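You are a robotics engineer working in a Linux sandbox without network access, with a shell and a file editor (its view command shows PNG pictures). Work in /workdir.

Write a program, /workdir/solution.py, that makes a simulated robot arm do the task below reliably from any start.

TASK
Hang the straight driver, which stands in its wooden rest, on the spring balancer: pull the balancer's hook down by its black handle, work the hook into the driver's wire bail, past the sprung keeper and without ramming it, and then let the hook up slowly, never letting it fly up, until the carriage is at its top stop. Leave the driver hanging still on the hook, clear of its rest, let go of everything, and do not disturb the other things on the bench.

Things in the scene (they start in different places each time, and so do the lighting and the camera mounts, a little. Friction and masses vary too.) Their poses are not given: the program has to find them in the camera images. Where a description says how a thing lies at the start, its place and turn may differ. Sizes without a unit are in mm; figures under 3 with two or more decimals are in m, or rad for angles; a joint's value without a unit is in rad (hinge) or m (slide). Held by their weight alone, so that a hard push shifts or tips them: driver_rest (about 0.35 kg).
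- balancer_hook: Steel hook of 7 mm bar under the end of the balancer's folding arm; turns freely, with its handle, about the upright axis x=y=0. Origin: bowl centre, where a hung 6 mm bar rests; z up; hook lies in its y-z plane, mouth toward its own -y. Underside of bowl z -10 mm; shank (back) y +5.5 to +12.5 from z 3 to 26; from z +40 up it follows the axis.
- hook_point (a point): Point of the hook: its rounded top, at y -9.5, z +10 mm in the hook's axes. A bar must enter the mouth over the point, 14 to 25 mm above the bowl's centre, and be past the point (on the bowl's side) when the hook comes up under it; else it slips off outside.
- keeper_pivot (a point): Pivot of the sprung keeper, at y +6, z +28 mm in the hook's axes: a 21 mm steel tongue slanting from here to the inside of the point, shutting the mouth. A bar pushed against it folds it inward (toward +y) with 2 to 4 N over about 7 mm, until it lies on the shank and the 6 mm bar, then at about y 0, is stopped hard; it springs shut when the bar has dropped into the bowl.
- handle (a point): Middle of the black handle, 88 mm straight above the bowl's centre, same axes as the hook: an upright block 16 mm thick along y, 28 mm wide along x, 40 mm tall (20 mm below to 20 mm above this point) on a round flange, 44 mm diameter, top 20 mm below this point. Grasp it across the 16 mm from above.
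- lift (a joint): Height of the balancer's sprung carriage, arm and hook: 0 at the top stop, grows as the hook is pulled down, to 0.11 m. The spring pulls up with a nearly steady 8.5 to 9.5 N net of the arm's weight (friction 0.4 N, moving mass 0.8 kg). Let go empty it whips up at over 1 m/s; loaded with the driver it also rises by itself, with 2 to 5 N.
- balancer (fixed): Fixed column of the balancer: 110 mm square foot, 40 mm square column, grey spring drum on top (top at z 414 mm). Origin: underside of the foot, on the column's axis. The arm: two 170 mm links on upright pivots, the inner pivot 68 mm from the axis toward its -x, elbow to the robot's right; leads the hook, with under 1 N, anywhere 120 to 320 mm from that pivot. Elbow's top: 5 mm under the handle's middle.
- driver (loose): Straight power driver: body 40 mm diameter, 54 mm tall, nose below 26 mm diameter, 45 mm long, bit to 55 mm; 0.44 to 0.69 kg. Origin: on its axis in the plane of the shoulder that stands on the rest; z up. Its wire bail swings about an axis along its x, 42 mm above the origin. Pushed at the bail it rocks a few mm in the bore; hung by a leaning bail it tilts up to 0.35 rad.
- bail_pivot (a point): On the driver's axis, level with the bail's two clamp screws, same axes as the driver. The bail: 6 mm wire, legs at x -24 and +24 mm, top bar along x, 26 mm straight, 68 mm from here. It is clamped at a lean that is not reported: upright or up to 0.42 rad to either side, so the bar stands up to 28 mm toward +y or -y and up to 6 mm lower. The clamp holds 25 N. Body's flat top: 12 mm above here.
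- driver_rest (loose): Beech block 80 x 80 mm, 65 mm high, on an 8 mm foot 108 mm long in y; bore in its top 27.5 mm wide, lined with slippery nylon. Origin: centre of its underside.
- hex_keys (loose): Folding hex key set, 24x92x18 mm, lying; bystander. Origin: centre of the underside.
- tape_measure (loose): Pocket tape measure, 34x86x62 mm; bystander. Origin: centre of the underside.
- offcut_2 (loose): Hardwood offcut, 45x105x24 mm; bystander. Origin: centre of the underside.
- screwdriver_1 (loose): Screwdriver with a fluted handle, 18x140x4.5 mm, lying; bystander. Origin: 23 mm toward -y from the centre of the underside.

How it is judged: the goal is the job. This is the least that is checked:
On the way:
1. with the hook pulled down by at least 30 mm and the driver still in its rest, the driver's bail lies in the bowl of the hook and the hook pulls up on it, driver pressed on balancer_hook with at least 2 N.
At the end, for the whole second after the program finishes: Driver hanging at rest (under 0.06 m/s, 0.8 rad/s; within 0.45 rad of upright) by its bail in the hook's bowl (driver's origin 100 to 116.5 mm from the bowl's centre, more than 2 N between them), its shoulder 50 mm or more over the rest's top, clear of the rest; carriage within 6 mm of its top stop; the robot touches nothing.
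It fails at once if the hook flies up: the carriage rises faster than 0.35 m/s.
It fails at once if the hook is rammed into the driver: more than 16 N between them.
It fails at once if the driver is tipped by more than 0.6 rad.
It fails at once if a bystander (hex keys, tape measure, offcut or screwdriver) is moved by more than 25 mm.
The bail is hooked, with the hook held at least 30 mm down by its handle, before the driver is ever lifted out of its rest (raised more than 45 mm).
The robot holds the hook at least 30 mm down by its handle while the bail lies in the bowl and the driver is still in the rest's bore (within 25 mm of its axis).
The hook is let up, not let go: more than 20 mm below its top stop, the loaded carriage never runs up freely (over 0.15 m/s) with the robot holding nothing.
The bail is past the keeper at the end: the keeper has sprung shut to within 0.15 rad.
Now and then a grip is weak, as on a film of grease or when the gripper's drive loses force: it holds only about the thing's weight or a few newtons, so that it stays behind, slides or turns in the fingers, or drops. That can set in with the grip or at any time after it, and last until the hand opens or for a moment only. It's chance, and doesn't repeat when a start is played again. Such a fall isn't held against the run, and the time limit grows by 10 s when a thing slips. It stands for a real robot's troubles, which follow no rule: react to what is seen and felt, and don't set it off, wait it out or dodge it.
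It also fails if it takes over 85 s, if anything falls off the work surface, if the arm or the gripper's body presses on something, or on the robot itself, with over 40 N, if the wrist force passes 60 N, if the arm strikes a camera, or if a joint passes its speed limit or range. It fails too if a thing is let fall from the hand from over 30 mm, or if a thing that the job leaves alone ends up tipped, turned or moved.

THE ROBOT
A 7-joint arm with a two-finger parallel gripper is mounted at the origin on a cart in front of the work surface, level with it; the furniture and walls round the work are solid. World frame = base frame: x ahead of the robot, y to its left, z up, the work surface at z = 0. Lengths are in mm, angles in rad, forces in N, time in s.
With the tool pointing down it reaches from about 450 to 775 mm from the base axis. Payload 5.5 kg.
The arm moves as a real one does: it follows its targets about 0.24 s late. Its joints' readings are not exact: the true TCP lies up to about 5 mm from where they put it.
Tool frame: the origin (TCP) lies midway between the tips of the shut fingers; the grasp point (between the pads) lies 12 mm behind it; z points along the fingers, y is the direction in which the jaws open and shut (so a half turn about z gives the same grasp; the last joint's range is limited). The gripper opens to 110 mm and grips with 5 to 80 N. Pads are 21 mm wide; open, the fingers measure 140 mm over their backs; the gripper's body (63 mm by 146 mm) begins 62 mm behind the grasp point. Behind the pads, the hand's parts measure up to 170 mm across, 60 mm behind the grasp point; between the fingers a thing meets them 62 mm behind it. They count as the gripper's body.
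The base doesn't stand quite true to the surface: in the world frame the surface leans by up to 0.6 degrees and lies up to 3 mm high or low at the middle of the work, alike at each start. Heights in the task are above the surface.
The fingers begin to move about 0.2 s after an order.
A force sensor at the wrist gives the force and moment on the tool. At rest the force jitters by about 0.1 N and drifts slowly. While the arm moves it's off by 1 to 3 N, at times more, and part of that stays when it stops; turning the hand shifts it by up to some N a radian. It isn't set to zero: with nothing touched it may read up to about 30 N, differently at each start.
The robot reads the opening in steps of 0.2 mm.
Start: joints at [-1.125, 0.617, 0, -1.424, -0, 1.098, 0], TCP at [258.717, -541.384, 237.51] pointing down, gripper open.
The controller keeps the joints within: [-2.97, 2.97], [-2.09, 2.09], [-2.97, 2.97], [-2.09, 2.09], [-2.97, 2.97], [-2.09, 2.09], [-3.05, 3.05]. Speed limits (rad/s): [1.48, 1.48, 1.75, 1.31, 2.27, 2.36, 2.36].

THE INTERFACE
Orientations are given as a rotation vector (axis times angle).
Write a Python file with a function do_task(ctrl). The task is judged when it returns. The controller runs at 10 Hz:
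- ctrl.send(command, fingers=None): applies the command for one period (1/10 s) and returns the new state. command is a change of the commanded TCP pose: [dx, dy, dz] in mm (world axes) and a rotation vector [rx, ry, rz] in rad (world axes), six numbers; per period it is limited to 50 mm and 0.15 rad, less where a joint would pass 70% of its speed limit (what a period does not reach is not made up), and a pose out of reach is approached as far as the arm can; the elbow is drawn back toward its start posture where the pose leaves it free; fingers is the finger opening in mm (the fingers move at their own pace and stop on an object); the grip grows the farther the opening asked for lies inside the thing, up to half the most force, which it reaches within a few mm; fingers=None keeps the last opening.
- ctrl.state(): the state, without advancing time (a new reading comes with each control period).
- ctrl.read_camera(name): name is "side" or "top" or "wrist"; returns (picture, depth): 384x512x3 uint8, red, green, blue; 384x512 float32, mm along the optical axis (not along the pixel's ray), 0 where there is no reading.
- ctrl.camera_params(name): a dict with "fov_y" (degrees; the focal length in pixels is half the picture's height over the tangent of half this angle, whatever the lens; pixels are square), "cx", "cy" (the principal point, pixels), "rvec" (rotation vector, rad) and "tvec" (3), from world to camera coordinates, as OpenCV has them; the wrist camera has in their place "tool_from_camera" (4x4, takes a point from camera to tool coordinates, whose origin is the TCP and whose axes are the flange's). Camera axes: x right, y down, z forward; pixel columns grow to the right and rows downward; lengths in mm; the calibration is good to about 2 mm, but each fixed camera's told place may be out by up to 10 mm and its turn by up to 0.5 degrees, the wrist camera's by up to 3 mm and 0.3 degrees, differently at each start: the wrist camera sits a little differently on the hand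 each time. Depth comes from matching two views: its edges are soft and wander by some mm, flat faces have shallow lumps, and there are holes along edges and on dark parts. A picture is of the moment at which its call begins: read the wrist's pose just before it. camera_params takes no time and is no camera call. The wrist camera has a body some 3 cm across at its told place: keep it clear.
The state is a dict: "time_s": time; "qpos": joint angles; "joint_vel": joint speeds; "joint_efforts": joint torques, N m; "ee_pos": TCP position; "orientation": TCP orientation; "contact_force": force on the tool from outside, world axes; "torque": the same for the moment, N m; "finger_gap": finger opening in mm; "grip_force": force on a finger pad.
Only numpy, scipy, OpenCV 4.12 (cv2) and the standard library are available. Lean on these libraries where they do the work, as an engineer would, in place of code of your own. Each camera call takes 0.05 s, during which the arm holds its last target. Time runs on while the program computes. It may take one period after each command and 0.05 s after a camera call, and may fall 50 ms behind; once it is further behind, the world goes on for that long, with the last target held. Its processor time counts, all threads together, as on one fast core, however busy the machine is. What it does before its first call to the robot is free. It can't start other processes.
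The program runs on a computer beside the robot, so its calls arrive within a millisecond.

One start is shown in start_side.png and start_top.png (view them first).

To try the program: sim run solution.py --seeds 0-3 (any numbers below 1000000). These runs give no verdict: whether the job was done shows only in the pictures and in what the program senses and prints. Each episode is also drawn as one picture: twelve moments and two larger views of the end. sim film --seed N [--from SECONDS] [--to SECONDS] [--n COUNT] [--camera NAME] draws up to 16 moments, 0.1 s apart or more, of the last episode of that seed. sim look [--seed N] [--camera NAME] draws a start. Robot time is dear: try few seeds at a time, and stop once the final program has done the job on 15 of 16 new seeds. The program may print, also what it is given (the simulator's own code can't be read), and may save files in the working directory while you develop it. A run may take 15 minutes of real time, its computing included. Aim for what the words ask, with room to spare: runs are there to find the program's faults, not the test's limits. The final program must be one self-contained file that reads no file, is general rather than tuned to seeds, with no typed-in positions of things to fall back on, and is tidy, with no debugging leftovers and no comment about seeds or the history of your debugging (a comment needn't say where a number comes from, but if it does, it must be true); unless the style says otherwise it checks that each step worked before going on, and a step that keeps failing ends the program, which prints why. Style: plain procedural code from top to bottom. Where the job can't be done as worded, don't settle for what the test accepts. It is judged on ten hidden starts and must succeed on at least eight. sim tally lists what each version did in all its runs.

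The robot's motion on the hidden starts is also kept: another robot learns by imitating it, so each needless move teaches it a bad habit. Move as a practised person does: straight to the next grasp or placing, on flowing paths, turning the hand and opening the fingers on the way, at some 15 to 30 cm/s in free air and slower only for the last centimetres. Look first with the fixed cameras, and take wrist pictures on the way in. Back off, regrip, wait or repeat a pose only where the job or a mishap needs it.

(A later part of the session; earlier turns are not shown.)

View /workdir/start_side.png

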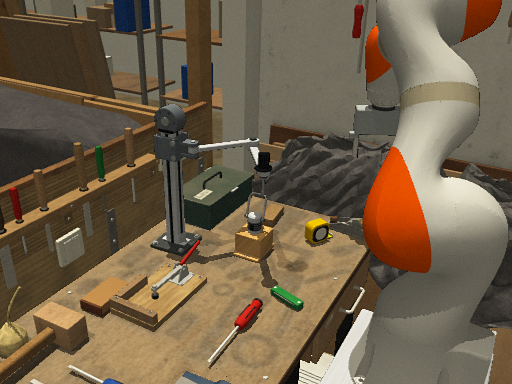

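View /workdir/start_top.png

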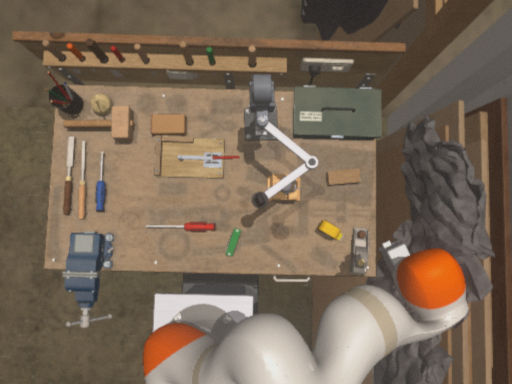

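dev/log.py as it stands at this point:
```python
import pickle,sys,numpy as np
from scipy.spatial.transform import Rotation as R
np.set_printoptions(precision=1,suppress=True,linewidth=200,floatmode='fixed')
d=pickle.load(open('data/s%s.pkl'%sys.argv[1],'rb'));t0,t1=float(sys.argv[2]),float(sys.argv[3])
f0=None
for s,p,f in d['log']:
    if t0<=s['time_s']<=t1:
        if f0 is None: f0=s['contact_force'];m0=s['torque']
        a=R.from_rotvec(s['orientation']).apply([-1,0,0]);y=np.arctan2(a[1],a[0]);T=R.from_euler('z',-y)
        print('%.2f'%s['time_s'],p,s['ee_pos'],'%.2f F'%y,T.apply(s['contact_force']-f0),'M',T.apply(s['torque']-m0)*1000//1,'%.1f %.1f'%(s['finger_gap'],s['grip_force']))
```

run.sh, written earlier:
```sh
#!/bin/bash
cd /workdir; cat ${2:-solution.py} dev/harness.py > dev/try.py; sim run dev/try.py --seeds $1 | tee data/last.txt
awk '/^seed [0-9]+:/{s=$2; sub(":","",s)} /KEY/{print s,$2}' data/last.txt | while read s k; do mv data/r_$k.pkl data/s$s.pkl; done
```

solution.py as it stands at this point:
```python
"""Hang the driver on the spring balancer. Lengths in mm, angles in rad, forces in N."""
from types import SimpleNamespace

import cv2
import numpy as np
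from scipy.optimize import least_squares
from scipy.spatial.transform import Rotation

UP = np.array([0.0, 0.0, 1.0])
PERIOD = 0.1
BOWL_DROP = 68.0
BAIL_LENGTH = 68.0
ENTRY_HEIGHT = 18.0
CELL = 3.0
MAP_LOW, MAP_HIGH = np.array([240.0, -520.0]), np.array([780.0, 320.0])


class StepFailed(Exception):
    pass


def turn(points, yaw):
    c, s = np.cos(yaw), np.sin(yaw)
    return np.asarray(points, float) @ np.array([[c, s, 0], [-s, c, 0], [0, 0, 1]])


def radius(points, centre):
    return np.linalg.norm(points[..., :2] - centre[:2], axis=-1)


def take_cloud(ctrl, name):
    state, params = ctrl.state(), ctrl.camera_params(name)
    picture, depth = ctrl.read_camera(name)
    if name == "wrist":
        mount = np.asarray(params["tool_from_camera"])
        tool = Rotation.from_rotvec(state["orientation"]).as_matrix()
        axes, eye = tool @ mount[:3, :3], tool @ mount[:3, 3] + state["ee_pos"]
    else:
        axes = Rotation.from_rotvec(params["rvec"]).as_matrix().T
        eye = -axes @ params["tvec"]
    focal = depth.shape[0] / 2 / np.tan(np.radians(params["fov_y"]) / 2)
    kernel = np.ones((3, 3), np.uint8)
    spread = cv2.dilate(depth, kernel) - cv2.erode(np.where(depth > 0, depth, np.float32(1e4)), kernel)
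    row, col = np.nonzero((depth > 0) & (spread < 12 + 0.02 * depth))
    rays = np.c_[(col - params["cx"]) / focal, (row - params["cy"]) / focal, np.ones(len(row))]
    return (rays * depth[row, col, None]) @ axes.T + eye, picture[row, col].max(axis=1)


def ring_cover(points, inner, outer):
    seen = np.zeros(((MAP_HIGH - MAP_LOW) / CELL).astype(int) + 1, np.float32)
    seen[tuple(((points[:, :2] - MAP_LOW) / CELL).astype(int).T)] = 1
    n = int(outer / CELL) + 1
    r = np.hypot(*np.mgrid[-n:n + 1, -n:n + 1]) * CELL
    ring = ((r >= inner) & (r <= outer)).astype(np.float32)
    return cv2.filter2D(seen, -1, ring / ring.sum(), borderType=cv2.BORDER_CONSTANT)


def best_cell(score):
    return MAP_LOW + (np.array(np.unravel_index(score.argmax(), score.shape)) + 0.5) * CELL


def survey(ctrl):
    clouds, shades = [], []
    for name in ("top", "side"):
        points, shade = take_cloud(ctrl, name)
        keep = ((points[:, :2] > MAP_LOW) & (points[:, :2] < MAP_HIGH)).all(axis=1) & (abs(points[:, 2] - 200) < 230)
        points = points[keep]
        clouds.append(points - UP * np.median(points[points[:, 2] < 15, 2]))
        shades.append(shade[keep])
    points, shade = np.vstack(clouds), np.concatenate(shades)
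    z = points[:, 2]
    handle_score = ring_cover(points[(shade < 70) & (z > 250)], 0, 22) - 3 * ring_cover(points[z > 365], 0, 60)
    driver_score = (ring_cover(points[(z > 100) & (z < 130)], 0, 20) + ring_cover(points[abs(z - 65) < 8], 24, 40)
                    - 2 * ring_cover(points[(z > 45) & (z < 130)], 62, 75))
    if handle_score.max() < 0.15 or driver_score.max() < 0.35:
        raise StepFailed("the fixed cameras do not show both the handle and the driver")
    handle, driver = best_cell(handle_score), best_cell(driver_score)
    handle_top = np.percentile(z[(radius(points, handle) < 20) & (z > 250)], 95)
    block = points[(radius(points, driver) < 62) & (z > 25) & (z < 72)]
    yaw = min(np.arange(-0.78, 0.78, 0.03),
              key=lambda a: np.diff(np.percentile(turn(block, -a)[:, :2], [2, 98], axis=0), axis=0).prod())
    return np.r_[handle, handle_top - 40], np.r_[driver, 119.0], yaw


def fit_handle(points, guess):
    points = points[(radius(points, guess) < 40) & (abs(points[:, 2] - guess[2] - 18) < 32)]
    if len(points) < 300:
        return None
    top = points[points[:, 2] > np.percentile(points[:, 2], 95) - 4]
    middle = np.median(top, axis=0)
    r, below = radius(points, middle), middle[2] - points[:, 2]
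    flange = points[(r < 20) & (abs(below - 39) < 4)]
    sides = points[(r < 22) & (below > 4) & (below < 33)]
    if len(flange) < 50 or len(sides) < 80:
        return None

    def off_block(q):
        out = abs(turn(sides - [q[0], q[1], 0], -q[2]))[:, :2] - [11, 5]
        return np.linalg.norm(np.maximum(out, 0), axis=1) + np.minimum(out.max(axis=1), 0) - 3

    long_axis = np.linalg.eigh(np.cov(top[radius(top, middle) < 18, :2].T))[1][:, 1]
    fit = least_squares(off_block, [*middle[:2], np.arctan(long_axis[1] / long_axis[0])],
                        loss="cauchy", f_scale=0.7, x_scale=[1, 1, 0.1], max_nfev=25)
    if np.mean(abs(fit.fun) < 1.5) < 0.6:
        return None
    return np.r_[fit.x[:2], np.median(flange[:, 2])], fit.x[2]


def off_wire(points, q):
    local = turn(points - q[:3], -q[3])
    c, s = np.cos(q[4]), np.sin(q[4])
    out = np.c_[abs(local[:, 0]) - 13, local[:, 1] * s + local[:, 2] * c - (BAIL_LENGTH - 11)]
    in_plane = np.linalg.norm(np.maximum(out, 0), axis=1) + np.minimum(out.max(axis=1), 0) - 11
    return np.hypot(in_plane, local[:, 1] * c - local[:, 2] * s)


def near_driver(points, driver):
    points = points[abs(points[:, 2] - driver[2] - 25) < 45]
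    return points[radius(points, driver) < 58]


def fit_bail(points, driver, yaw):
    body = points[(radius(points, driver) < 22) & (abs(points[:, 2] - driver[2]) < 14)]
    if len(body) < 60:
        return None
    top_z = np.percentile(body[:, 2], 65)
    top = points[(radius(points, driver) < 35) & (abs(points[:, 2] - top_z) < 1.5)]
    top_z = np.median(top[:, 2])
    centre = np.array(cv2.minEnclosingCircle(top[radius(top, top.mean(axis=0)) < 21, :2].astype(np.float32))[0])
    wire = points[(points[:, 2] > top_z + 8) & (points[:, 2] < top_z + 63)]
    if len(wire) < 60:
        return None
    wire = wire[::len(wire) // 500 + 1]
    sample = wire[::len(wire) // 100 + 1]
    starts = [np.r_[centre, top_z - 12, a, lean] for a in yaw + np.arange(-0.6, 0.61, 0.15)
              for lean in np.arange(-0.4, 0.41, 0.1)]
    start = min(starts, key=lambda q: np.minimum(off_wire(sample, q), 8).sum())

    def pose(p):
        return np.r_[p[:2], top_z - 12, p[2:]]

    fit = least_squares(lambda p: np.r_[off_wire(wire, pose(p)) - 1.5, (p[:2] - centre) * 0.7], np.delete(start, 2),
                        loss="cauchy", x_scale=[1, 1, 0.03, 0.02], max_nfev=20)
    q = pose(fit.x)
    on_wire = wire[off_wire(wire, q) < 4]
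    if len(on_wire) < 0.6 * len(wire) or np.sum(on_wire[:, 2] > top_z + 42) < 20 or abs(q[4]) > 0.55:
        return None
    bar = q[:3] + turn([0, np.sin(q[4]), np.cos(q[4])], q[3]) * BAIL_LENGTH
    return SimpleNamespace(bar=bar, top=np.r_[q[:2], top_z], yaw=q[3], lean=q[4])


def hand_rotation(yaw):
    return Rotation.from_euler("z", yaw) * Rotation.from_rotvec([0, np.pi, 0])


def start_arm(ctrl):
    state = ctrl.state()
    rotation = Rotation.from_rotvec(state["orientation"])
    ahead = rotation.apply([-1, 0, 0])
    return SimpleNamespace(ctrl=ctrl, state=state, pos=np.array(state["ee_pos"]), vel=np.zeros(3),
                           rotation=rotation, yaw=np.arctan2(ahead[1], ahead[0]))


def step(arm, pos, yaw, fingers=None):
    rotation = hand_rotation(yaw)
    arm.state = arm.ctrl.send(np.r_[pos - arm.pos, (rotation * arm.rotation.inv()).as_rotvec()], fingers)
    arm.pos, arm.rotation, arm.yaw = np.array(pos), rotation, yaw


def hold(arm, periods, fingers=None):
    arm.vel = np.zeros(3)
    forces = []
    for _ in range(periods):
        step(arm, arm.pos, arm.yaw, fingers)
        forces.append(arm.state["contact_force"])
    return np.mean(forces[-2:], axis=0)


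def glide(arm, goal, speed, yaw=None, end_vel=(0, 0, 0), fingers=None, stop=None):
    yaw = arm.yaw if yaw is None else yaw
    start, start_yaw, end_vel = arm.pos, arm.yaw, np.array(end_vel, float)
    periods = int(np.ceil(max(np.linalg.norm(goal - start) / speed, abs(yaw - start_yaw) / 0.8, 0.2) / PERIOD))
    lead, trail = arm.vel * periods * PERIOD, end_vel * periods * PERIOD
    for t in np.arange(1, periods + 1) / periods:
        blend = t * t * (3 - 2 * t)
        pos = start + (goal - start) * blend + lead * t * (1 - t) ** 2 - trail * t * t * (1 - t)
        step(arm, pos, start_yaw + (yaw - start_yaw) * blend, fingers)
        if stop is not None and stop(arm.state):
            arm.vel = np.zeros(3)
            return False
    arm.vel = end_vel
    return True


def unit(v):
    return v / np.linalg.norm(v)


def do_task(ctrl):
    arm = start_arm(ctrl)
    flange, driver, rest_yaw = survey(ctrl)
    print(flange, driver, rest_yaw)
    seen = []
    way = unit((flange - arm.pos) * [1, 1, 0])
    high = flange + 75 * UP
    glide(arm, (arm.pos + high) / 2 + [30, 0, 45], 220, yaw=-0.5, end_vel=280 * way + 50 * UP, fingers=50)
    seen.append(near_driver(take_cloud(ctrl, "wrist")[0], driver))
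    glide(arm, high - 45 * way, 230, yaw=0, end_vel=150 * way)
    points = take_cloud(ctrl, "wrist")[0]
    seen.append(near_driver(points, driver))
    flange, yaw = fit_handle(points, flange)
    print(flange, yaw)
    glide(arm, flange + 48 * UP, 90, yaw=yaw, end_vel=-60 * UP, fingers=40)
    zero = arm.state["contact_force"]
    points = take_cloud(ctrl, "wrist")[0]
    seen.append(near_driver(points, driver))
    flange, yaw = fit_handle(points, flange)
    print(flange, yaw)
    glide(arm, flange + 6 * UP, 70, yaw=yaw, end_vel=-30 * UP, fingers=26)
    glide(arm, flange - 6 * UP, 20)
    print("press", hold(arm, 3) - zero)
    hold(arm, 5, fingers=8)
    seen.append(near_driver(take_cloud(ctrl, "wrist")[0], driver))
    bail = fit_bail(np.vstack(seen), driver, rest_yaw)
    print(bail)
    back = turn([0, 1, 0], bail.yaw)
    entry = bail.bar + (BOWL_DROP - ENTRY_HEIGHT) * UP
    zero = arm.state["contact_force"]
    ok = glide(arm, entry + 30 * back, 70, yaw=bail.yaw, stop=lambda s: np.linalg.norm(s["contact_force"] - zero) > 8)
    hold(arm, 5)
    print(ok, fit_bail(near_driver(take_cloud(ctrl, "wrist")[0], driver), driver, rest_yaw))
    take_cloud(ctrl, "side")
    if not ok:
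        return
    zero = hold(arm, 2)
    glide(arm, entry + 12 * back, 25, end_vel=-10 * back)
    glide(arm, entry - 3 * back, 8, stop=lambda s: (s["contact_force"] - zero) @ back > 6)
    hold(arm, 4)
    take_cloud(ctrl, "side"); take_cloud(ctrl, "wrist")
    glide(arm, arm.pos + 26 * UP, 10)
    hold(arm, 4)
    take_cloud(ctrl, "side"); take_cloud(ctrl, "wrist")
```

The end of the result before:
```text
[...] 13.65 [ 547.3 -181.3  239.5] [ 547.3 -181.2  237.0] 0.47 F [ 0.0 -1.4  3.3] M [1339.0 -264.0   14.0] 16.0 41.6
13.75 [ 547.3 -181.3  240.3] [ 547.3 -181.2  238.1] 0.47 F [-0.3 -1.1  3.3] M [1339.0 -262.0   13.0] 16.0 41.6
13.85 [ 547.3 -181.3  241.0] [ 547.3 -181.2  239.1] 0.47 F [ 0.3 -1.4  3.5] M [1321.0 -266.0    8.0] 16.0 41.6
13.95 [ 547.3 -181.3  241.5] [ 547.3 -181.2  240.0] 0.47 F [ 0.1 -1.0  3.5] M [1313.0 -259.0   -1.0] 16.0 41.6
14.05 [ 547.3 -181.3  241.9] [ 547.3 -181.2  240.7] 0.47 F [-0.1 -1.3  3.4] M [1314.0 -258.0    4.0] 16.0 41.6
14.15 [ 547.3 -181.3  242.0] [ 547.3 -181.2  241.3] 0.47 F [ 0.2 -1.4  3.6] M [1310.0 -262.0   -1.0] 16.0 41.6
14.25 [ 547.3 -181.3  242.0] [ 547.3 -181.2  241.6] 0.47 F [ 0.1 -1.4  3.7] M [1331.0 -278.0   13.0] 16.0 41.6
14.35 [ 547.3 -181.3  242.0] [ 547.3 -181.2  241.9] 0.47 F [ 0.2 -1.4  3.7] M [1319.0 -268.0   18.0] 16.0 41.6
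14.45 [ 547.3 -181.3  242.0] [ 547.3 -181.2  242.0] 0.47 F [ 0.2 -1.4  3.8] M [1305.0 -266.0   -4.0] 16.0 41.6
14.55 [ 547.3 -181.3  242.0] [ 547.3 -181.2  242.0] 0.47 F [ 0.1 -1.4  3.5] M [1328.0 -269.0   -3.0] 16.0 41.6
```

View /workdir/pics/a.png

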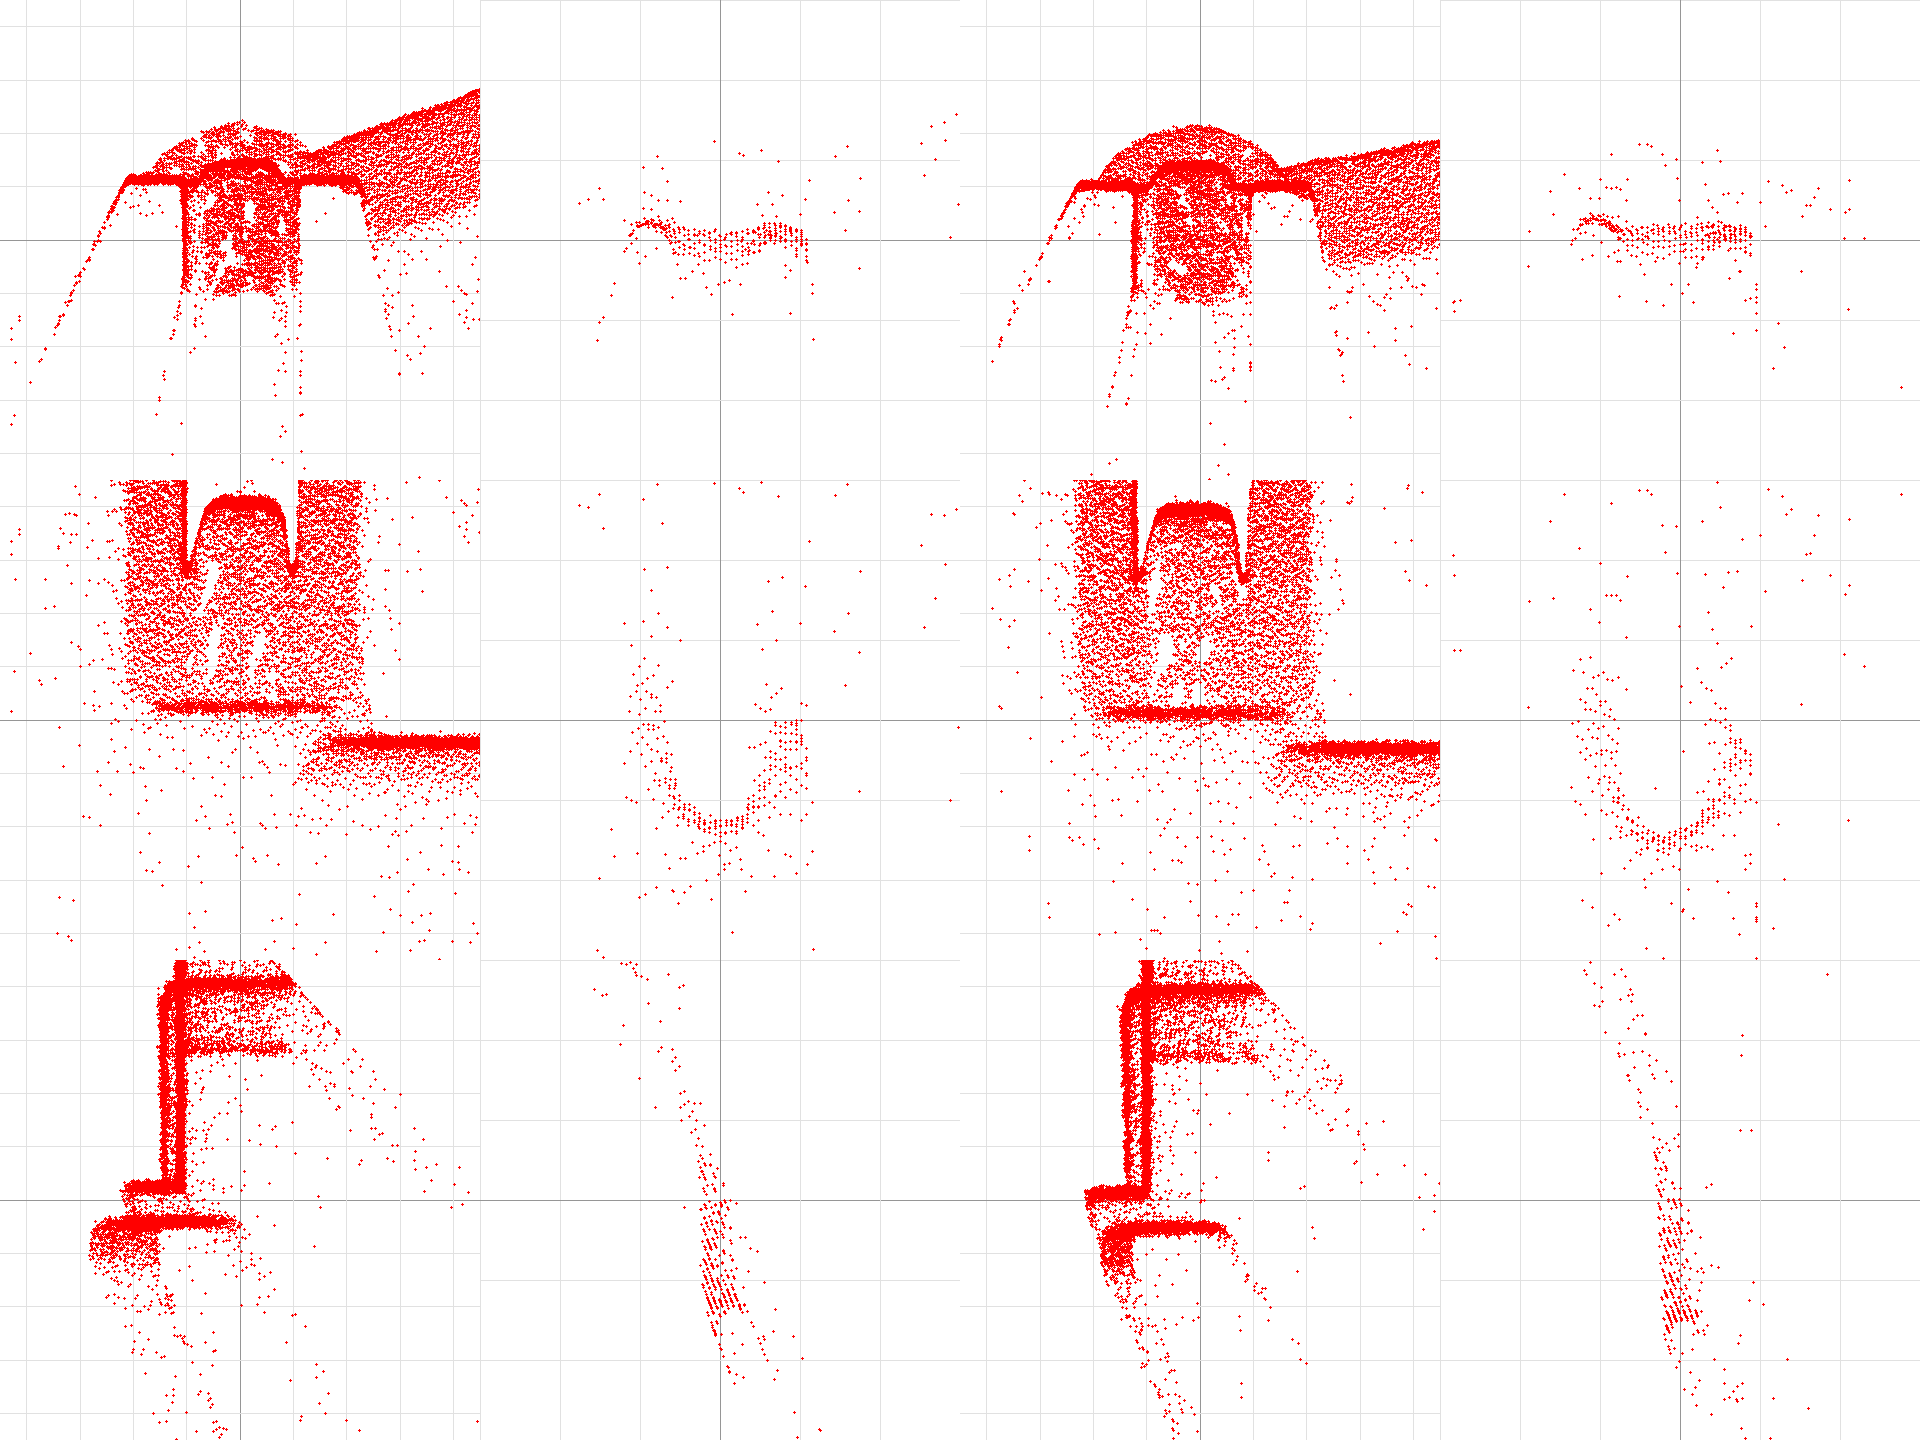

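```bash
cd /workdir; python3 - <<'E'
s=open('solution.py').read()
head=s[:s.index('def do_task')]
body='''def wrist_look(arm, job):
    points = take_cloud(arm.ctrl, "wrist")[0]
    job.seen.append(near_driver(points, job.driver))
    return points


def flange_in_hand(arm, points):
    local = turn(points[abs(points[:, 2] - arm.view_pos[2] - 15) < 35] - arm.view_pos, -arm.view_yaw)
    strip = local[(abs(local[:, 1]) < 4) & (abs(local[:, 0] - 14) < 22)]
    face = strip[abs(strip[:, 2] - 20) < 10]
    if len(face) < 40:
        return None
    front = np.median(face[:, 0])
    rim = local[(abs(local[:, 0] - front - 4) < 2) & (abs(local[:, 1]) < 10) & (local[:, 2] < 10)]
    if len(rim) < 20:
        return None
    height = np.percentile(rim[:, 2], 60)
    top = local[(abs(local[:, 2] - height - 38) < 1.5) & (abs(local[:, 0] - front + 14) < 9) & (abs(local[:, 1]) < 13)]
    if len(top) < 40:
        return None
    return np.array([front - 14, np.percentile(top[:, 1], [5, 95]).mean(), height])


def do_task(ctrl):
    arm = start_arm(ctrl)
    flange, driver, rest_yaw = survey(ctrl)
    job = SimpleNamespace(driver=driver, seen=[])
    way = unit((flange - arm.pos) * [1, 1, 0])
    high = flange + 75 * UP
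    glide(arm, (arm.pos + high) / 2 + [30, 0, 45], 220, yaw=-0.5, end_vel=280 * way + 50 * UP, fingers=50)
    wrist_look(arm, job)
    glide(arm, high - 45 * way, 230, yaw=0, end_vel=150 * way)
    flange, yaw = fit_handle(wrist_look(arm, job), flange)
    glide(arm, flange + 48 * UP, 100, yaw=yaw, end_vel=-80 * UP, fingers=40)
    flange, yaw = fit_handle(wrist_look(arm, job), flange)
    glide(arm, flange + 4 * UP, 80, yaw=yaw, end_vel=-30 * UP, fingers=26)
    zero = arm.state["contact_force"]
    print("press", glide(arm, flange - 14 * UP, 25, stop=lambda s: (s["contact_force"] - zero)[2] > 5))
    hold(arm, 4, fingers=8)
    arm.view_pos, arm.view_yaw = arm.state["ee_pos"], arm.yaw
    held = flange_in_hand(arm, wrist_look(arm, job))
    bail = fit_bail(np.vstack(job.seen), driver, rest_yaw)
    print(driver, rest_yaw, flange, yaw, held, "\\n", bail)
    if bail is None:
        bail = SimpleNamespace(bar=driver + 50 * UP + turn([0, 25, 0], rest_yaw), yaw=rest_yaw)
    back = turn([0, 1, 0], bail.yaw)
    entry = bail.bar + (BOWL_DROP - ENTRY_HEIGHT) * UP - turn(held, bail.yaw)
    look = entry + 0.3 * (arm.pos - entry)
    look += back * max(0, 42 - (look - entry) @ back)
    zero = arm.state["contact_force"]
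    blocked = lambda s: np.linalg.norm(s["contact_force"] - zero) > 8
    ok = glide(arm, look, 130, yaw=bail.yaw, end_vel=90 * unit(entry + 30 * back - look), stop=blocked)
    arm.view_pos, arm.view_yaw = arm.state["ee_pos"], yaw_of(arm.state)
    held = flange_in_hand(arm, wrist_look(arm, job))
    bail = fit_bail(np.vstack(job.seen), driver, rest_yaw)
    print(ok, held, bail)
    back = turn([0, 1, 0], bail.yaw)
    seat = bail.bar + BOWL_DROP * UP - turn(held, bail.yaw)
    entry = seat - ENTRY_HEIGHT * UP
    ok = ok and glide(arm, entry + 21 * back, 55, yaw=bail.yaw, end_vel=-20 * back, stop=blocked)
    if not ok:
        print("blocked")
        return
    glide(arm, entry + 12 * back, 20, end_vel=-15 * back)
    zero = arm.state["contact_force"]
    glide(arm, entry - 1 * back, 14, end_vel=-10 * back, stop=lambda s: (s["contact_force"] - zero) @ back > 6)
    glide(arm, entry - 3.5 * back + 6 * UP, 12, end_vel=15 * UP)
    glide(arm, seat + 9 * UP, 16, end_vel=20 * UP)
    print("seat", seat, arm.state["contact_force"] - zero, arm.state["time_s"])
    side, across, along = np.sign(bail.lean), BAIL_LENGTH * np.sin(abs(bail.lean)), 87 + BAIL_LENGTH * np.cos(bail.lean)
    hang = np.arctan2(across, along - 45 - 27)
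    periods = int(10 + 40 * hang)
    glide(arm, seat + 23 * UP, 28, end_vel=59 / (periods * PERIOD) * UP)
    for t in np.arange(1, periods + 1) / periods:
        tilt, depth = hang * t * t * (3 - 2 * t), 18 * (1 - t) ** 3 + 5 * (1 - t) - 1
        c, s = np.cos(tilt), np.sin(tilt)
        shift = (across - 13) * (c - 1) - along * s
        rise = 45 - depth + (across - 13) * s + along * (c - 1)
        step(arm, seat + side * shift * back + rise * UP, arm.yaw)
    arm.vel = 5 / (periods * PERIOD) * UP
    print("shifted", arm.state["time_s"])
    top = np.r_[arm.pos[:2], flange[2] - held[2]]
    glide(arm, top - 5 * UP, 20)
    hold(arm, 15)
    hold(arm, 3, fingers=24)
    glide(arm, top + 5 * UP, 15, end_vel=20 * UP)
    glide(arm, top + 75 * UP, 100, fingers=40)
    for _ in range(6):
        hold(arm, 1)
        take_cloud(ctrl, "side")
    print(fit_handle(wrist_look(arm, job), top))
'''
head=head.replace('''def start_arm(ctrl):
    state = ctrl.state()
    rotation = Rotation.from_rotvec(state["orientation"])
    ahead = rotation.apply([-1, 0, 0])
''','''def yaw_of(state):
    ahead = Rotation.from_rotvec(state["orientation"]).apply([-1, 0, 0])
    return np.arctan2(ahead[1], ahead[0])


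def start_arm(ctrl):
    state = ctrl.state()
    rotation = Rotation.from_rotvec(state["orientation"])
''').replace('yaw=np.arctan2(ahead[1], ahead[0]))','yaw=yaw_of(state))').replace('ENTRY_HEIGHT = 18.0','ENTRY_HEIGHT = 18.5')
open('solution.py','w').write(head+body)
E
dev/run.sh 2;  python3 dev/log.py 2 5 30 | cut -c1-150
```

```text
seed 2: ran (18.4 s)
  peaks (forces smoothed over 0.04 s; joint_speed as a share of its limit): {'wrist_N': 10.97, 'joint_speed': 0.38}
  printed:
    press False
    [ 460.5 -197.5  119. ] 0.030000000000000693 [ 444.31 -101.71  299.18] -0.3184974314685826 [0.17 1.65 1.34] 
     namespace(bar=array([ 454.19, -223.07,  166.9 ]), top=array([ 452.06, -202.61,  114.09]), yaw=np.float64(0.10342958093902271), lean=np.float64(-0.3073210742122002))
    True [0.17 1.58 1.2 ] namespace(bar=array([ 454.29, -223.14,  166.81]), top=array([ 452.24, -202.54,  114.03]), yaw=np.float64(0.09919701120003575), lean=np.float64(-0.3093446749940392))
    seat [ 454.27 -224.73  233.6 ] [-0.31  0.23 -7.31] 9.45
    shifted 12.05
    (array([ 449.62, -183.63,  298.52]), np.float64(0.09437896957698556))
    KEY 374656
seed 2 drawn, picture: /workdir/pics/film_31_2.png
1 run
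5.00 [ 448.5 -152.2  262.8] [ 446.7 -124.0  278.2] -0.19 F [0.0 0.0 0.0] M [0.0 0.0 0.0] 16.0 40.9
5.10 [ 449.6 -165.4  254.1] [ 447.8 -135.8  271.9] -0.12 F [ 1.1 -0.9  0.5] M [138.0 -23.0   8.0] 16.0 40.6
5.20 [ 450.3 -176.1  245.4] [ 448.9 -148.3  264.5] -0.05 F [ 0.4 -0.8  0.6] M [243.0 -62.0  32.0] 16.0 40.2
5.30 [ 450.7 -182.9  237.2] [ 449.8 -160.2  256.5] 0.01 F [ 0.4 -0.8  0.7] M [332.0 -92.0  59.0] 16.0 40.0
5.45 [ 450.9 -187.1  230.1] [ 450.6 -173.8  245.3] 0.06 F [ 0.5 -1.6  0.8] M [ 371.0 -127.0   59.0] 16.0 40.0
5.55 [ 451.1 -191.2  224.4] [ 450.9 -179.9  238.9] 0.08 F [ 0.3 -1.2  1.4] M [ 403.0 -128.0   55.0] 16.0 40.0
5.65 [ 451.4 -195.1  220.2] [ 451.1 -184.9  232.7] 0.09 F [ 0.7 -0.8  0.9] M [ 420.0 -175.0   44.0] 16.0 40.0
5.75 [ 451.7 -198.5  217.3] [ 451.4 -189.4  227.4] 0.10 F [ 1.1 -1.5  1.1] M [ 446.0 -219.0   77.0] 16.0 40.1
5.85 [ 452.0 -201.5  215.6] [ 451.6 -193.4  223.0] 0.10 F [ 0.8 -1.5  1.3] M [ 452.0 -235.0   59.0] 16.0 40.1
5.95 [ 452.2 -203.8  215.1] [ 451.8 -196.9  219.8] 0.10 F [ 0.9 -1.0  0.9] M [ 450.0 -227.0   47.0] 16.0 40.2
6.05 [ 452.4 -205.8  215.1] [ 452.1 -200.0  217.7] 0.10 F [ 0.6 -0.8  1.4] M [ 462.0 -234.0   62.0] 16.0 40.2
6.15 [ 452.6 -207.7  215.1] [ 452.3 -202.5  216.5] 0.10 F [ 1.2 -0.8  1.2] M [ 481.0 -239.0   49.0] 16.0 40.3
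6.25 [ 452.8 -209.5  215.1] [ 452.5 -204.8  215.9] 0.10 F [ 1.4 -1.5  1.2] M [ 487.0 -240.0   57.0] 16.0 40.3
6.35 [ 452.9 -211.2  215.1] [ 452.7 -206.9  215.6] 0.10 F [ 1.4 -1.1  1.2] M [ 515.0 -231.0   60.0] 16.0 40.4
6.45 [ 453.1 -212.8  215.1] [ 452.8 -208.8  215.5] 0.10 F [ 1.1 -1.2  1.5] M [ 499.0 -219.0   44.0] 16.0 40.5
6.55 [ 453.2 -214.3  215.1] [ 453.0 -210.5  215.4] 0.10 F [ 1.1 -1.3  1.2] M [ 512.0 -216.0   58.0] 16.0 40.5
6.65 [ 453.4 -215.7  215.1] [ 453.2 -212.1  215.4] 0.10 F [ 0.8 -1.2  1.1] M [ 515.0 -231.0   59.0] 16.0 40.5
6.75 [ 453.5 -217.2  215.1] [ 453.3 -213.7  215.4] 0.10 F [ 1.5 -1.0  1.2] M [ 535.0 -200.0   56.0] 16.0 40.6
6.85 [ 453.7 -218.5  215.1] [ 453.5 -215.2  215.4] 0.10 F [ 1.4 -1.3  1.5] M [ 517.0 -217.0   50.0] 16.0 40.6
6.95 [ 453.8 -219.9  215.1] [ 453.6 -216.6  215.4] 0.10 F [ 1.2 -1.0  1.2] M [ 515.0 -217.0   47.0] 16.0 40.6
7.05 [ 453.9 -221.2  215.1] [ 453.7 -218.0  215.3] 0.10 F [ 1.0 -0.2  1.0] M [ 718.0 -213.0   72.0] 16.0 40.5
7.15 [ 454.0 -222.4  215.1] [ 453.9 -219.3  215.3] 0.10 F [1.2 0.1 0.8] M [ 722.0 -240.0   57.0] 16.0 40.4
7.25 [ 454.2 -223.6  215.1] [ 454.0 -220.6  215.3] 0.10 F [ 0.5 -0.0  0.2] M [ 744.0 -239.0   77.0] 16.0 40.4
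7.35 [ 454.3 -224.7  215.1] [ 454.1 -221.8  215.3] 0.10 F [0.6 0.4 0.2] M [ 739.0 -224.0   69.0] 16.0 40.4
7.45 [ 454.4 -225.7  215.1] [ 454.2 -223.0  215.3] 0.10 F [0.9 0.7 0.5] M [ 866.0 -226.0   59.0] 16.0 40.4
7.55 [ 454.5 -226.6  215.3] [ 454.3 -224.1  215.3] 0.10 F [0.9 0.7 0.4] M [ 910.0 -224.0   61.0] 16.0 40.4
7.65 [ 454.5 -227.3  216.0] [ 454.4 -225.1  215.4] 0.10 F [ 0.8  0.9 -0.2] M [ 945.0 -249.0   65.0] 16.0 40.4
7.75 [ 454.6 -227.7  217.0] [ 454.5 -225.9  215.7] 0.10 F [ 1.0  1.2 -0.5] M [ 982.0 -230.0   62.0] 16.0 40.4
7.85 [ 454.6 -228.0  218.2] [ 454.6 -226.6  216.3] 0.10 F [ 0.9  0.9 -1.1] M [ 923.0 -241.0   57.0] 16.0 40.4
7.95 [ 454.6 -228.2  219.6] [ 454.6 -227.2  217.2] 0.10 F [ 1.0  0.8 -0.8] M [ 960.0 -239.0   72.0] 16.0 40.4
8.05 [ 454.6 -228.2  221.1] [ 454.6 -227.5  218.3] 0.10 F [ 1.4  1.0 -0.6] M [ 957.0 -240.0   49.0] 16.0 40.4
8.15 [ 454.6 -228.2  222.6] [ 454.7 -227.8  219.5] 0.10 F [ 1.4  0.8 -0.3] M [ 945.0 -240.0   59.0] 16.0 40.4
8.25 [ 454.6 -228.0  224.0] [ 454.7 -227.9  220.9] 0.10 F [ 1.0  1.0 -0.4] M [ 931.0 -255.0   61.0] 16.0 40.5
8.35 [ 454.6 -227.8  225.4] [ 454.7 -227.9  222.3] 0.10 F [ 1.3  0.6 -0.3] M [ 887.0 -242.0   55.0] 16.0 40.5
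8.45 [ 454.5 -227.5  226.8] [ 454.7 -227.8  223.8] 0.10 F [ 1.7 -0.2 -0.5] M [ 796.0 -229.0   16.0] 16.0 40.5
8.55 [ 454.5 -227.2  228.2] [ 454.7 -227.6  225.2] 0.10 F [ 1.2 -0.2 -0.5] M [ 778.0 -187.0   33.0] 16.0 40.6
8.65 [ 454.5 -226.8  229.6] [ 454.6 -227.4  226.6] 0.10 F [ 1.2 -0.6 -0.1] M [ 758.0 -189.0   34.0] 16.0 40.6
8.75 [ 454.4 -226.5  231.0] [ 454.6 -227.1  228.0] 0.10 F [ 1.2 -0.4 -0.2] M [ 764.0 -199.0   37.0] 16.0 40.6
8.85 [ 454.4 -226.1  232.4] [ 454.6 -226.8  229.4] 0.10 F [ 1.1 -0.3  0.9] M [ 776.0 -191.0   37.0] 16.0 40.7
8.95 [ 454.4 -225.7  233.9] [ 454.6 -226.5  230.8] 0.10 F [ 1.2 -2.0 -0.0] M [ 418.0 -204.0   21.0] 16.0 40.7
9.05 [ 454.3 -225.4  235.5] [ 454.5 -226.1  232.2] 0.10 F [ 1.2 -1.1 -0.3] M [ 607.0 -180.0   32.0] 16.0 40.6
9.15 [ 454.3 -225.1  237.1] [ 454.5 -225.8  233.7] 0.10 F [ 1.4 -1.1 -3.7] M [ 644.0 -213.0   33.0] 16.0 40.3
9.25 [ 454.3 -224.9  238.8] [ 454.3 -225.4  235.1] 0.10 F [ 1.4 -0.9 -6.2] M [ 589.0 -261.0   19.0] 16.0 39.9
9.35 [ 454.3 -224.8  240.7] [ 454.3 -225.1  236.7] 0.10 F [ 1.2 -0.9 -5.7] M [ 579.0 -203.0   31.0] 16.0 39.8
9.45 [ 454.3 -224.7  242.6] [ 454.3 -224.9  238.4] 0.10 F [ 0.8 -1.0 -5.8] M [ 559.0 -218.0   38.0] 16.0 39.8
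9.55 [ 454.3 -224.7  244.6] [ 454.2 -224.8  240.2] 0.10 F [ 0.7 -1.1 -5.8] M [ 564.0 -223.0   31.0] 16.0 39.8
9.65 [ 454.3 -224.7  246.7] [ 454.2 -224.7  242.1] 0.10 F [ 1.1 -1.2 -5.5] M [ 563.0 -201.0   46.0] 16.0 39.8
9.75 [ 454.3 -224.7  248.9] [ 454.2 -224.6  244.1] 0.10 F [ 1.1 -1.0 -5.6] M [ 580.0 -224.0   37.0] 16.0 39.8
9.85 [ 454.3 -224.7  251.2] [ 454.2 -224.6  246.2] 0.10 F [ 1.0 -0.8 -6.0] M [ 565.0 -229.0   26.0] 16.0 39.8
9.95 [ 454.3 -224.7  253.8] [ 454.2 -224.6  248.4] 0.10 F [ 1.1 -0.8 -6.4] M [ 572.0 -267.0   34.0] 16.0 39.8
10.05 [ 454.3 -224.7  256.6] [ 454.3 -224.6  250.7] 0.10 F [ 1.4 -0.9 -5.7] M [ 573.0 -267.0   19.0] 16.0 39.9
10.15 [ 454.2 -224.5  259.4] [ 454.3 -224.6  253.3] 0.10 F [ 1.3 -1.0 -6.4] M [ 575.0 -274.0   45.0] 16.0 39.9
10.25 [ 454.2 -223.7  262.0] [ 454.2 -224.5  255.9] 0.10 F [ 1.1 -1.5 -6.2] M [ 553.0 -252.0   32.0] 16.0 39.9
10.35 [ 454.0 -222.4  264.4] [ 454.2 -224.1  258.6] 0.10 F [ 0.9 -1.1 -6.2] M [ 544.0 -192.0   20.0] 16.0 39.8
10.45 [ 453.9 -220.7  266.5] [ 454.1 -223.3  261.1] 0.10 F [ 1.0 -1.1 -6.1] M [ 539.0 -192.0   27.0] 16.0 39.8
10.55 [ 453.7 -218.7  268.4] [ 454.0 -222.2  263.5] 0.10 F [ 0.9 -1.2 -6.1] M [ 528.0 -201.0   22.0] 16.0 39.8
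10.65 [ 453.4 -216.4  270.1] [ 453.8 -220.7  265.7] 0.10 F [ 1.3 -1.2 -6.1] M [ 500.0 -195.0   21.0] 16.0 39.8
10.75 [ 453.2 -213.9  271.6] [ 453.7 -218.8  267.6] 0.10 F [ 1.4 -1.2 -6.1] M [ 472.0 -182.0   14.0] 16.0 39.8
10.85 [ 452.9 -211.2  272.8] [ 453.5 -216.7  269.4] 0.10 F [ 0.8 -1.8 -5.9] M [ 463.0 -205.0   38.0] 16.0 39.8
10.95 [ 452.6 -208.4  273.8] [ 453.2 -214.3  270.9] 0.10 F [ 1.1 -1.8 -6.0] M [ 449.0 -185.0    7.0] 16.0 39.8
11.05 [ 452.4 -205.5  274.6] [ 453.0 -211.7  272.2] 0.10 F [ 1.1 -1.5 -5.7] M [ 406.0 -191.0   24.0] 16.0 39.7
11.15 [ 452.1 -202.7  275.2] [ 452.7 -209.0  273.3] 0.10 F [ 1.0 -1.3 -6.0] M [ 391.0 -200.0    6.0] 16.0 39.7
11.25 [ 451.8 -199.9  275.7] [ 452.4 -206.3  274.2] 0.10 F [ 0.5 -1.5 -5.8] M [ 369.0 -188.0   32.0] 16.0 39.7
11.35 [ 451.5 -197.2  276.0] [ 452.2 -203.5  274.9] 0.10 F [ 0.8 -1.8 -5.8] M [ 361.0 -185.0   25.0] 16.0 39.7
11.45 [ 451.3 -194.7  276.1] [ 451.9 -200.7  275.4] 0.10 F [ 0.7 -1.9 -5.6] M [ 314.0 -196.0   27.0] 16.0 39.7
11.55 [ 451.1 -192.4  276.2] [ 451.6 -198.1  275.8] 0.10 F [ 0.9 -1.8 -5.7] M [ 310.0 -205.0   26.0] 16.0 39.6
11.65 [ 450.9 -190.5  276.3] [ 451.4 -195.6  276.0] 0.10 F [ 0.9 -2.0 -5.9] M [ 276.0 -190.0   20.0] 16.0 39.5
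11.75 [ 450.7 -188.8  276.3] [ 451.1 -193.3  276.2] 0.10 F [ 1.4 -1.8 -5.6] M [ 258.0 -189.0   12.0] 16.0 39.5
11.85 [ 450.6 -187.6  276.4] [ 450.9 -191.3  276.3] 0.10 F [ 1.4 -2.0 -5.5] M [ 270.0 -179.0   21.0] 16.0 39.5
11.95 [ 450.5 -186.8  276.5] [ 450.8 -189.7  276.3] 0.10 F [ 1.2 -1.9 -5.2] M [ 252.0 -203.0   14.0] 16.0 39.5
12.05 [ 450.5 -186.5  276.7] [ 450.6 -188.4  276.4] 0.10 F [ 1.4 -2.0 -5.7] M [ 240.0 -203.0   20.0] 16.0 39.5
12.15 [ 450.5 -186.5  277.4] [ 450.6 -187.5  276.6] 0.10 F [ 1.5 -1.7 -5.9] M [ 253.0 -226.0   35.0] 16.0 39.5
12.25 [ 450.5 -186.5  279.0] [ 450.5 -187.0  277.0] 0.10 F [ 1.6 -1.9 -6.2] M [ 235.0 -246.0   27.0] 16.0 39.5
12.35 [ 450.5 -186.5  281.2] [ 450.5 -186.7  277.8] 0.10 F [ 1.8 -2.1 -6.1] M [ 258.0 -250.0   24.0] 16.0 39.6
12.45 [ 450.5 -186.5  283.8] [ 450.5 -186.6  279.3] 0.10 F [ 1.5 -2.0 -6.1] M [ 250.0 -246.0   34.0] 16.0 39.6
12.55 [ 450.5 -186.5  286.4] [ 450.5 -186.5  281.2] 0.10 F [ 1.4 -2.2 -6.1] M [ 266.0 -247.0    6.0] 16.0 39.6
12.65 [ 450.5 -186.5  288.9] [ 450.5 -186.5  283.4] 0.10 F [ 1.1 -2.1 -5.9] M [ 289.0 -244.0   35.0] 16.0 39.6
12.75 [ 450.5 -186.5  291.0] [ 450.5 -186.5  285.8] 0.10 F [ 1.5 -1.6 -5.8] M [ 315.0 -246.0   26.0] 16.0 39.6
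12.85 [ 450.5 -186.5  292.4] [ 450.5 -186.5  288.0] 0.10 F [ 0.9 -1.3 -5.4] M [ 342.0 -225.0   35.0] 16.0 39.6
12.95 [ 450.5 -186.5  293.0] [ 450.5 -186.5  290.0] 0.10 F [ 1.3 -2.0 -5.7] M [ 320.0 -229.0   32.0] 16.0 39.6
13.05 [ 450.5 -186.5  293.0] [ 450.5 -186.5  291.4] 0.10 F [ 1.5 -1.5 -5.9] M [ 273.0 -234.0   44.0] 16.0 39.6
13.15 [ 450.5 -186.5  293.0] [ 450.5 -186.5  292.2] 0.10 F [ 1.4 -1.9 -5.8] M [ 263.0 -239.0   36.0] 16.0 39.6
13.25 [ 450.5 -186.5  293.0] [ 450.5 -186.5  292.6] 0.10 F [ 1.0 -1.7 -5.7] M [ 289.0 -242.0   38.0] 16.0 39.6
13.35 [ 450.5 -186.5  293.0] [ 450.5 -186.5  292.8] 0.10 F [ 1.0 -1.8 -6.1] M [ 303.0 -228.0   41.0] 16.0 39.6
13.45 [ 450.5 -186.5  293.0] [ 450.5 -186.5  292.9] 0.10 F [ 0.9 -1.7 -6.0] M [ 327.0 -232.0   19.0] 16.0 39.6
13.55 [ 450.5 -186.5  293.0] [ 450.5 -186.5  293.0] 0.10 F [ 1.0 -1.8 -6.1] M [ 307.0 -250.0   33.0] 16.0 39.6
13.65 [ 450.5 -186.5  293.0] [ 450.5 -186.5  293.0] 0.10 F [ 1.1 -1.7 -5.9] M [ 297.0 -224.0   52.0] 16.0 39.6
13.75 [ 450.5 -186.5  293.0] [ 450.5 -186.5  293.0] 0.10 F [ 1.0 -1.7 -5.8] M [ 277.0 -228.0   30.0] 16.0 39.6
13.85 [ 450.5 -186.5  293.0] [ 450.5 -186.5  293.0] 0.10 F [ 0.9 -2.0 -5.9] M [ 275.0 -210.0   40.0] 16.0 39.6
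13.95 [ 450.5 -186.5  293.0] [ 450.5 -186.5  293.0] 0.10 F [ 1.0 -1.8 -6.1] M [ 286.0 -225.0   27.0] 16.0 39.6
14.05 [ 450.5 -186.5  293.0] [ 450.5 -186.5  293.0] 0.10 F [ 1.2 -1.7 -5.9] M [ 291.0 -207.0   22.0] 16.0 39.5
14.15 [ 450.5 -186.5  293.0] [ 450.5 -186.5  293.0] 0.10 F [ 1.0 -1.7 -6.1] M [ 292.0 -204.0   36.0] 16.0 39.5
14.25 [ 450.5 -186.5  293.0] [ 450.5 -186.5  293.0] 0.10 F [ 1.2 -1.8 -6.0] M [ 301.0 -215.0   37.0] 16.0 39.5
14.35 [ 450.5 -186.5  293.0] [ 450.5 -186.5  293.0] 0.10 F [ 1.0 -1.8 -6.0] M [ 273.0 -223.0   20.0] 16.0 39.5
14.45 [ 450.5 -186.5  293.0] [ 450.5 -186.5  293.0] 0.10 F [ 1.2 -1.8 -6.1] M [ 266.0 -216.0   39.0] 16.0 39.5
14.55 [ 450.5 -186.5  293.0] [ 450.5 -186.5  293.0] 0.10 F [ 1.0 -1.7 -6.1] M [ 288.0 -235.0   32.0] 16.0 39.5
14.65 [ 450.5 -186.5  293.0] [ 450.5 -186.5  293.0] 0.10 F [ 1.2 -1.9 -6.0] M [ 292.0 -219.0   33.0] 16.0 39.5
14.75 [ 450.5 -186.5  293.0] [ 450.5 -186.6  293.1] 0.10 F [ 1.3 -1.9 -5.9] M [-790.0 -151.0   28.0] 22.9 1.2
14.85 [ 450.5 -186.5  293.3] [ 450.5 -186.6  293.1] 0.10 F [ 1.1 -1.8 -6.1] M [-793.0 -153.0   44.0] 23.9 1.2
14.95 [ 450.5 -186.5  294.1] [ 450.5 -186.6  293.2] 0.10 F [ 1.2 -1.6 -6.3] M [-794.0 -162.0   36.0] 23.9 1.1
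15.05 [ 450.5 -186.5  295.4] [ 450.5 -186.6  293.6] 0.10 F [ 1.2 -1.5 -6.2] M [-806.0 -164.0   51.0] 24.1 1.1
15.15 [ 450.5 -186.5  297.1] [ 450.5 -186.6  294.4] 0.10 F [ 0.9 -1.4 -6.1] M [-793.0 -160.0   38.0] 24.1 1.0
15.25 [ 450.5 -186.5  299.0] [ 450.5 -186.6  295.6] 0.10 F [ 1.0 -1.5 -6.4] M [-808.0 -159.0   47.0] 24.1 1.0
15.35 [ 450.5 -186.5  301.0] [ 450.5 -186.6  297.0] 0.10 F [ 1.1 -1.4 -6.2] M [-818.0 -147.0   33.0] 24.1 1.0
15.45 [ 450.5 -186.5  303.0] [ 450.5 -186.6  298.7] 0.10 F [ 1.1 -1.4 -7.7] M [-779.0 -120.0   51.0] 24.1 0.0
15.55 [ 450.5 -186.5  308.3] [ 450.5 -186.5  300.7] 0.10 F [ 0.9 -1.1 -8.0] M [-781.0 -134.0   36.0] 24.1 0.0
15.65 [ 450.5 -186.5  318.9] [ 450.5 -186.5  304.0] 0.10 F [ 1.1 -1.1 -8.8] M [-796.0 -139.0   47.0] 24.1 0.0
15.75 [ 450.5 -186.5  332.5] [ 450.5 -186.6  310.2] 0.10 F [ 0.6 -1.0 -8.8] M [-788.0 -128.0   50.0] 37.1 0.0
15.85 [ 450.5 -186.5  346.9] [ 450.6 -186.6  319.3] 0.10 F [ 0.8 -1.0 -8.2] M [-806.0 -111.0   32.0] 39.6 0.0
15.95 [ 450.5 -186.5  359.9] [ 450.7 -186.7  330.8] 0.10 F [ 1.6 -1.7 -8.0] M [-794.0 -128.0   41.0] 39.9 0.0
16.05 [ 450.5 -186.5  369.3] [ 450.8 -186.7  343.1] 0.10 F [ 0.9 -1.4 -7.8] M [-800.0 -134.0   51.0] 40.1 0.0
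16.15 [ 450.5 -186.5  373.0] [ 450.8 -186.7  354.3] 0.10 F [ 0.8 -1.8 -7.9] M [-806.0 -120.0   43.0] 40.1 0.0
16.25 [ 450.5 -186.5  373.0] [ 450.8 -186.7  362.7] 0.10 F [ 1.2 -1.7 -7.4] M [-808.0 -115.0   45.0] 40.1 0.0
16.40 [ 450.5 -186.5  373.0] [ 450.6 -186.6  369.3] 0.10 F [ 1.3 -1.5 -8.0] M [-803.0 -108.0   47.0] 40.1 0.0
16.55 [ 450.5 -186.5  373.0] [ 450.5 -186.6  371.7] 0.10 F [ 1.4 -1.6 -8.0] M [-793.0 -122.0   41.0] 40.1 0.0
16.70 [ 450.5 -186.5  373.0] [ 450.5 -186.6  372.6] 0.10 F [ 1.1 -1.2 -8.0] M [-797.0 -112.0   51.0] 40.1 0.0
16.85 [ 450.5 -186.5  373.0] [ 450.5 -186.6  372.8] 0.10 F [ 1.1 -1.6 -8.2] M [-788.0 -120.0   28.0] 40.1 0.0
17.00 [ 450.5 -186.5  373.0] [ 450.5 -186.6  372.9] 0.10 F [ 1.0 -1.7 -8.3] M [-796.0 -125.0   55.0] 40.1 0.0
```

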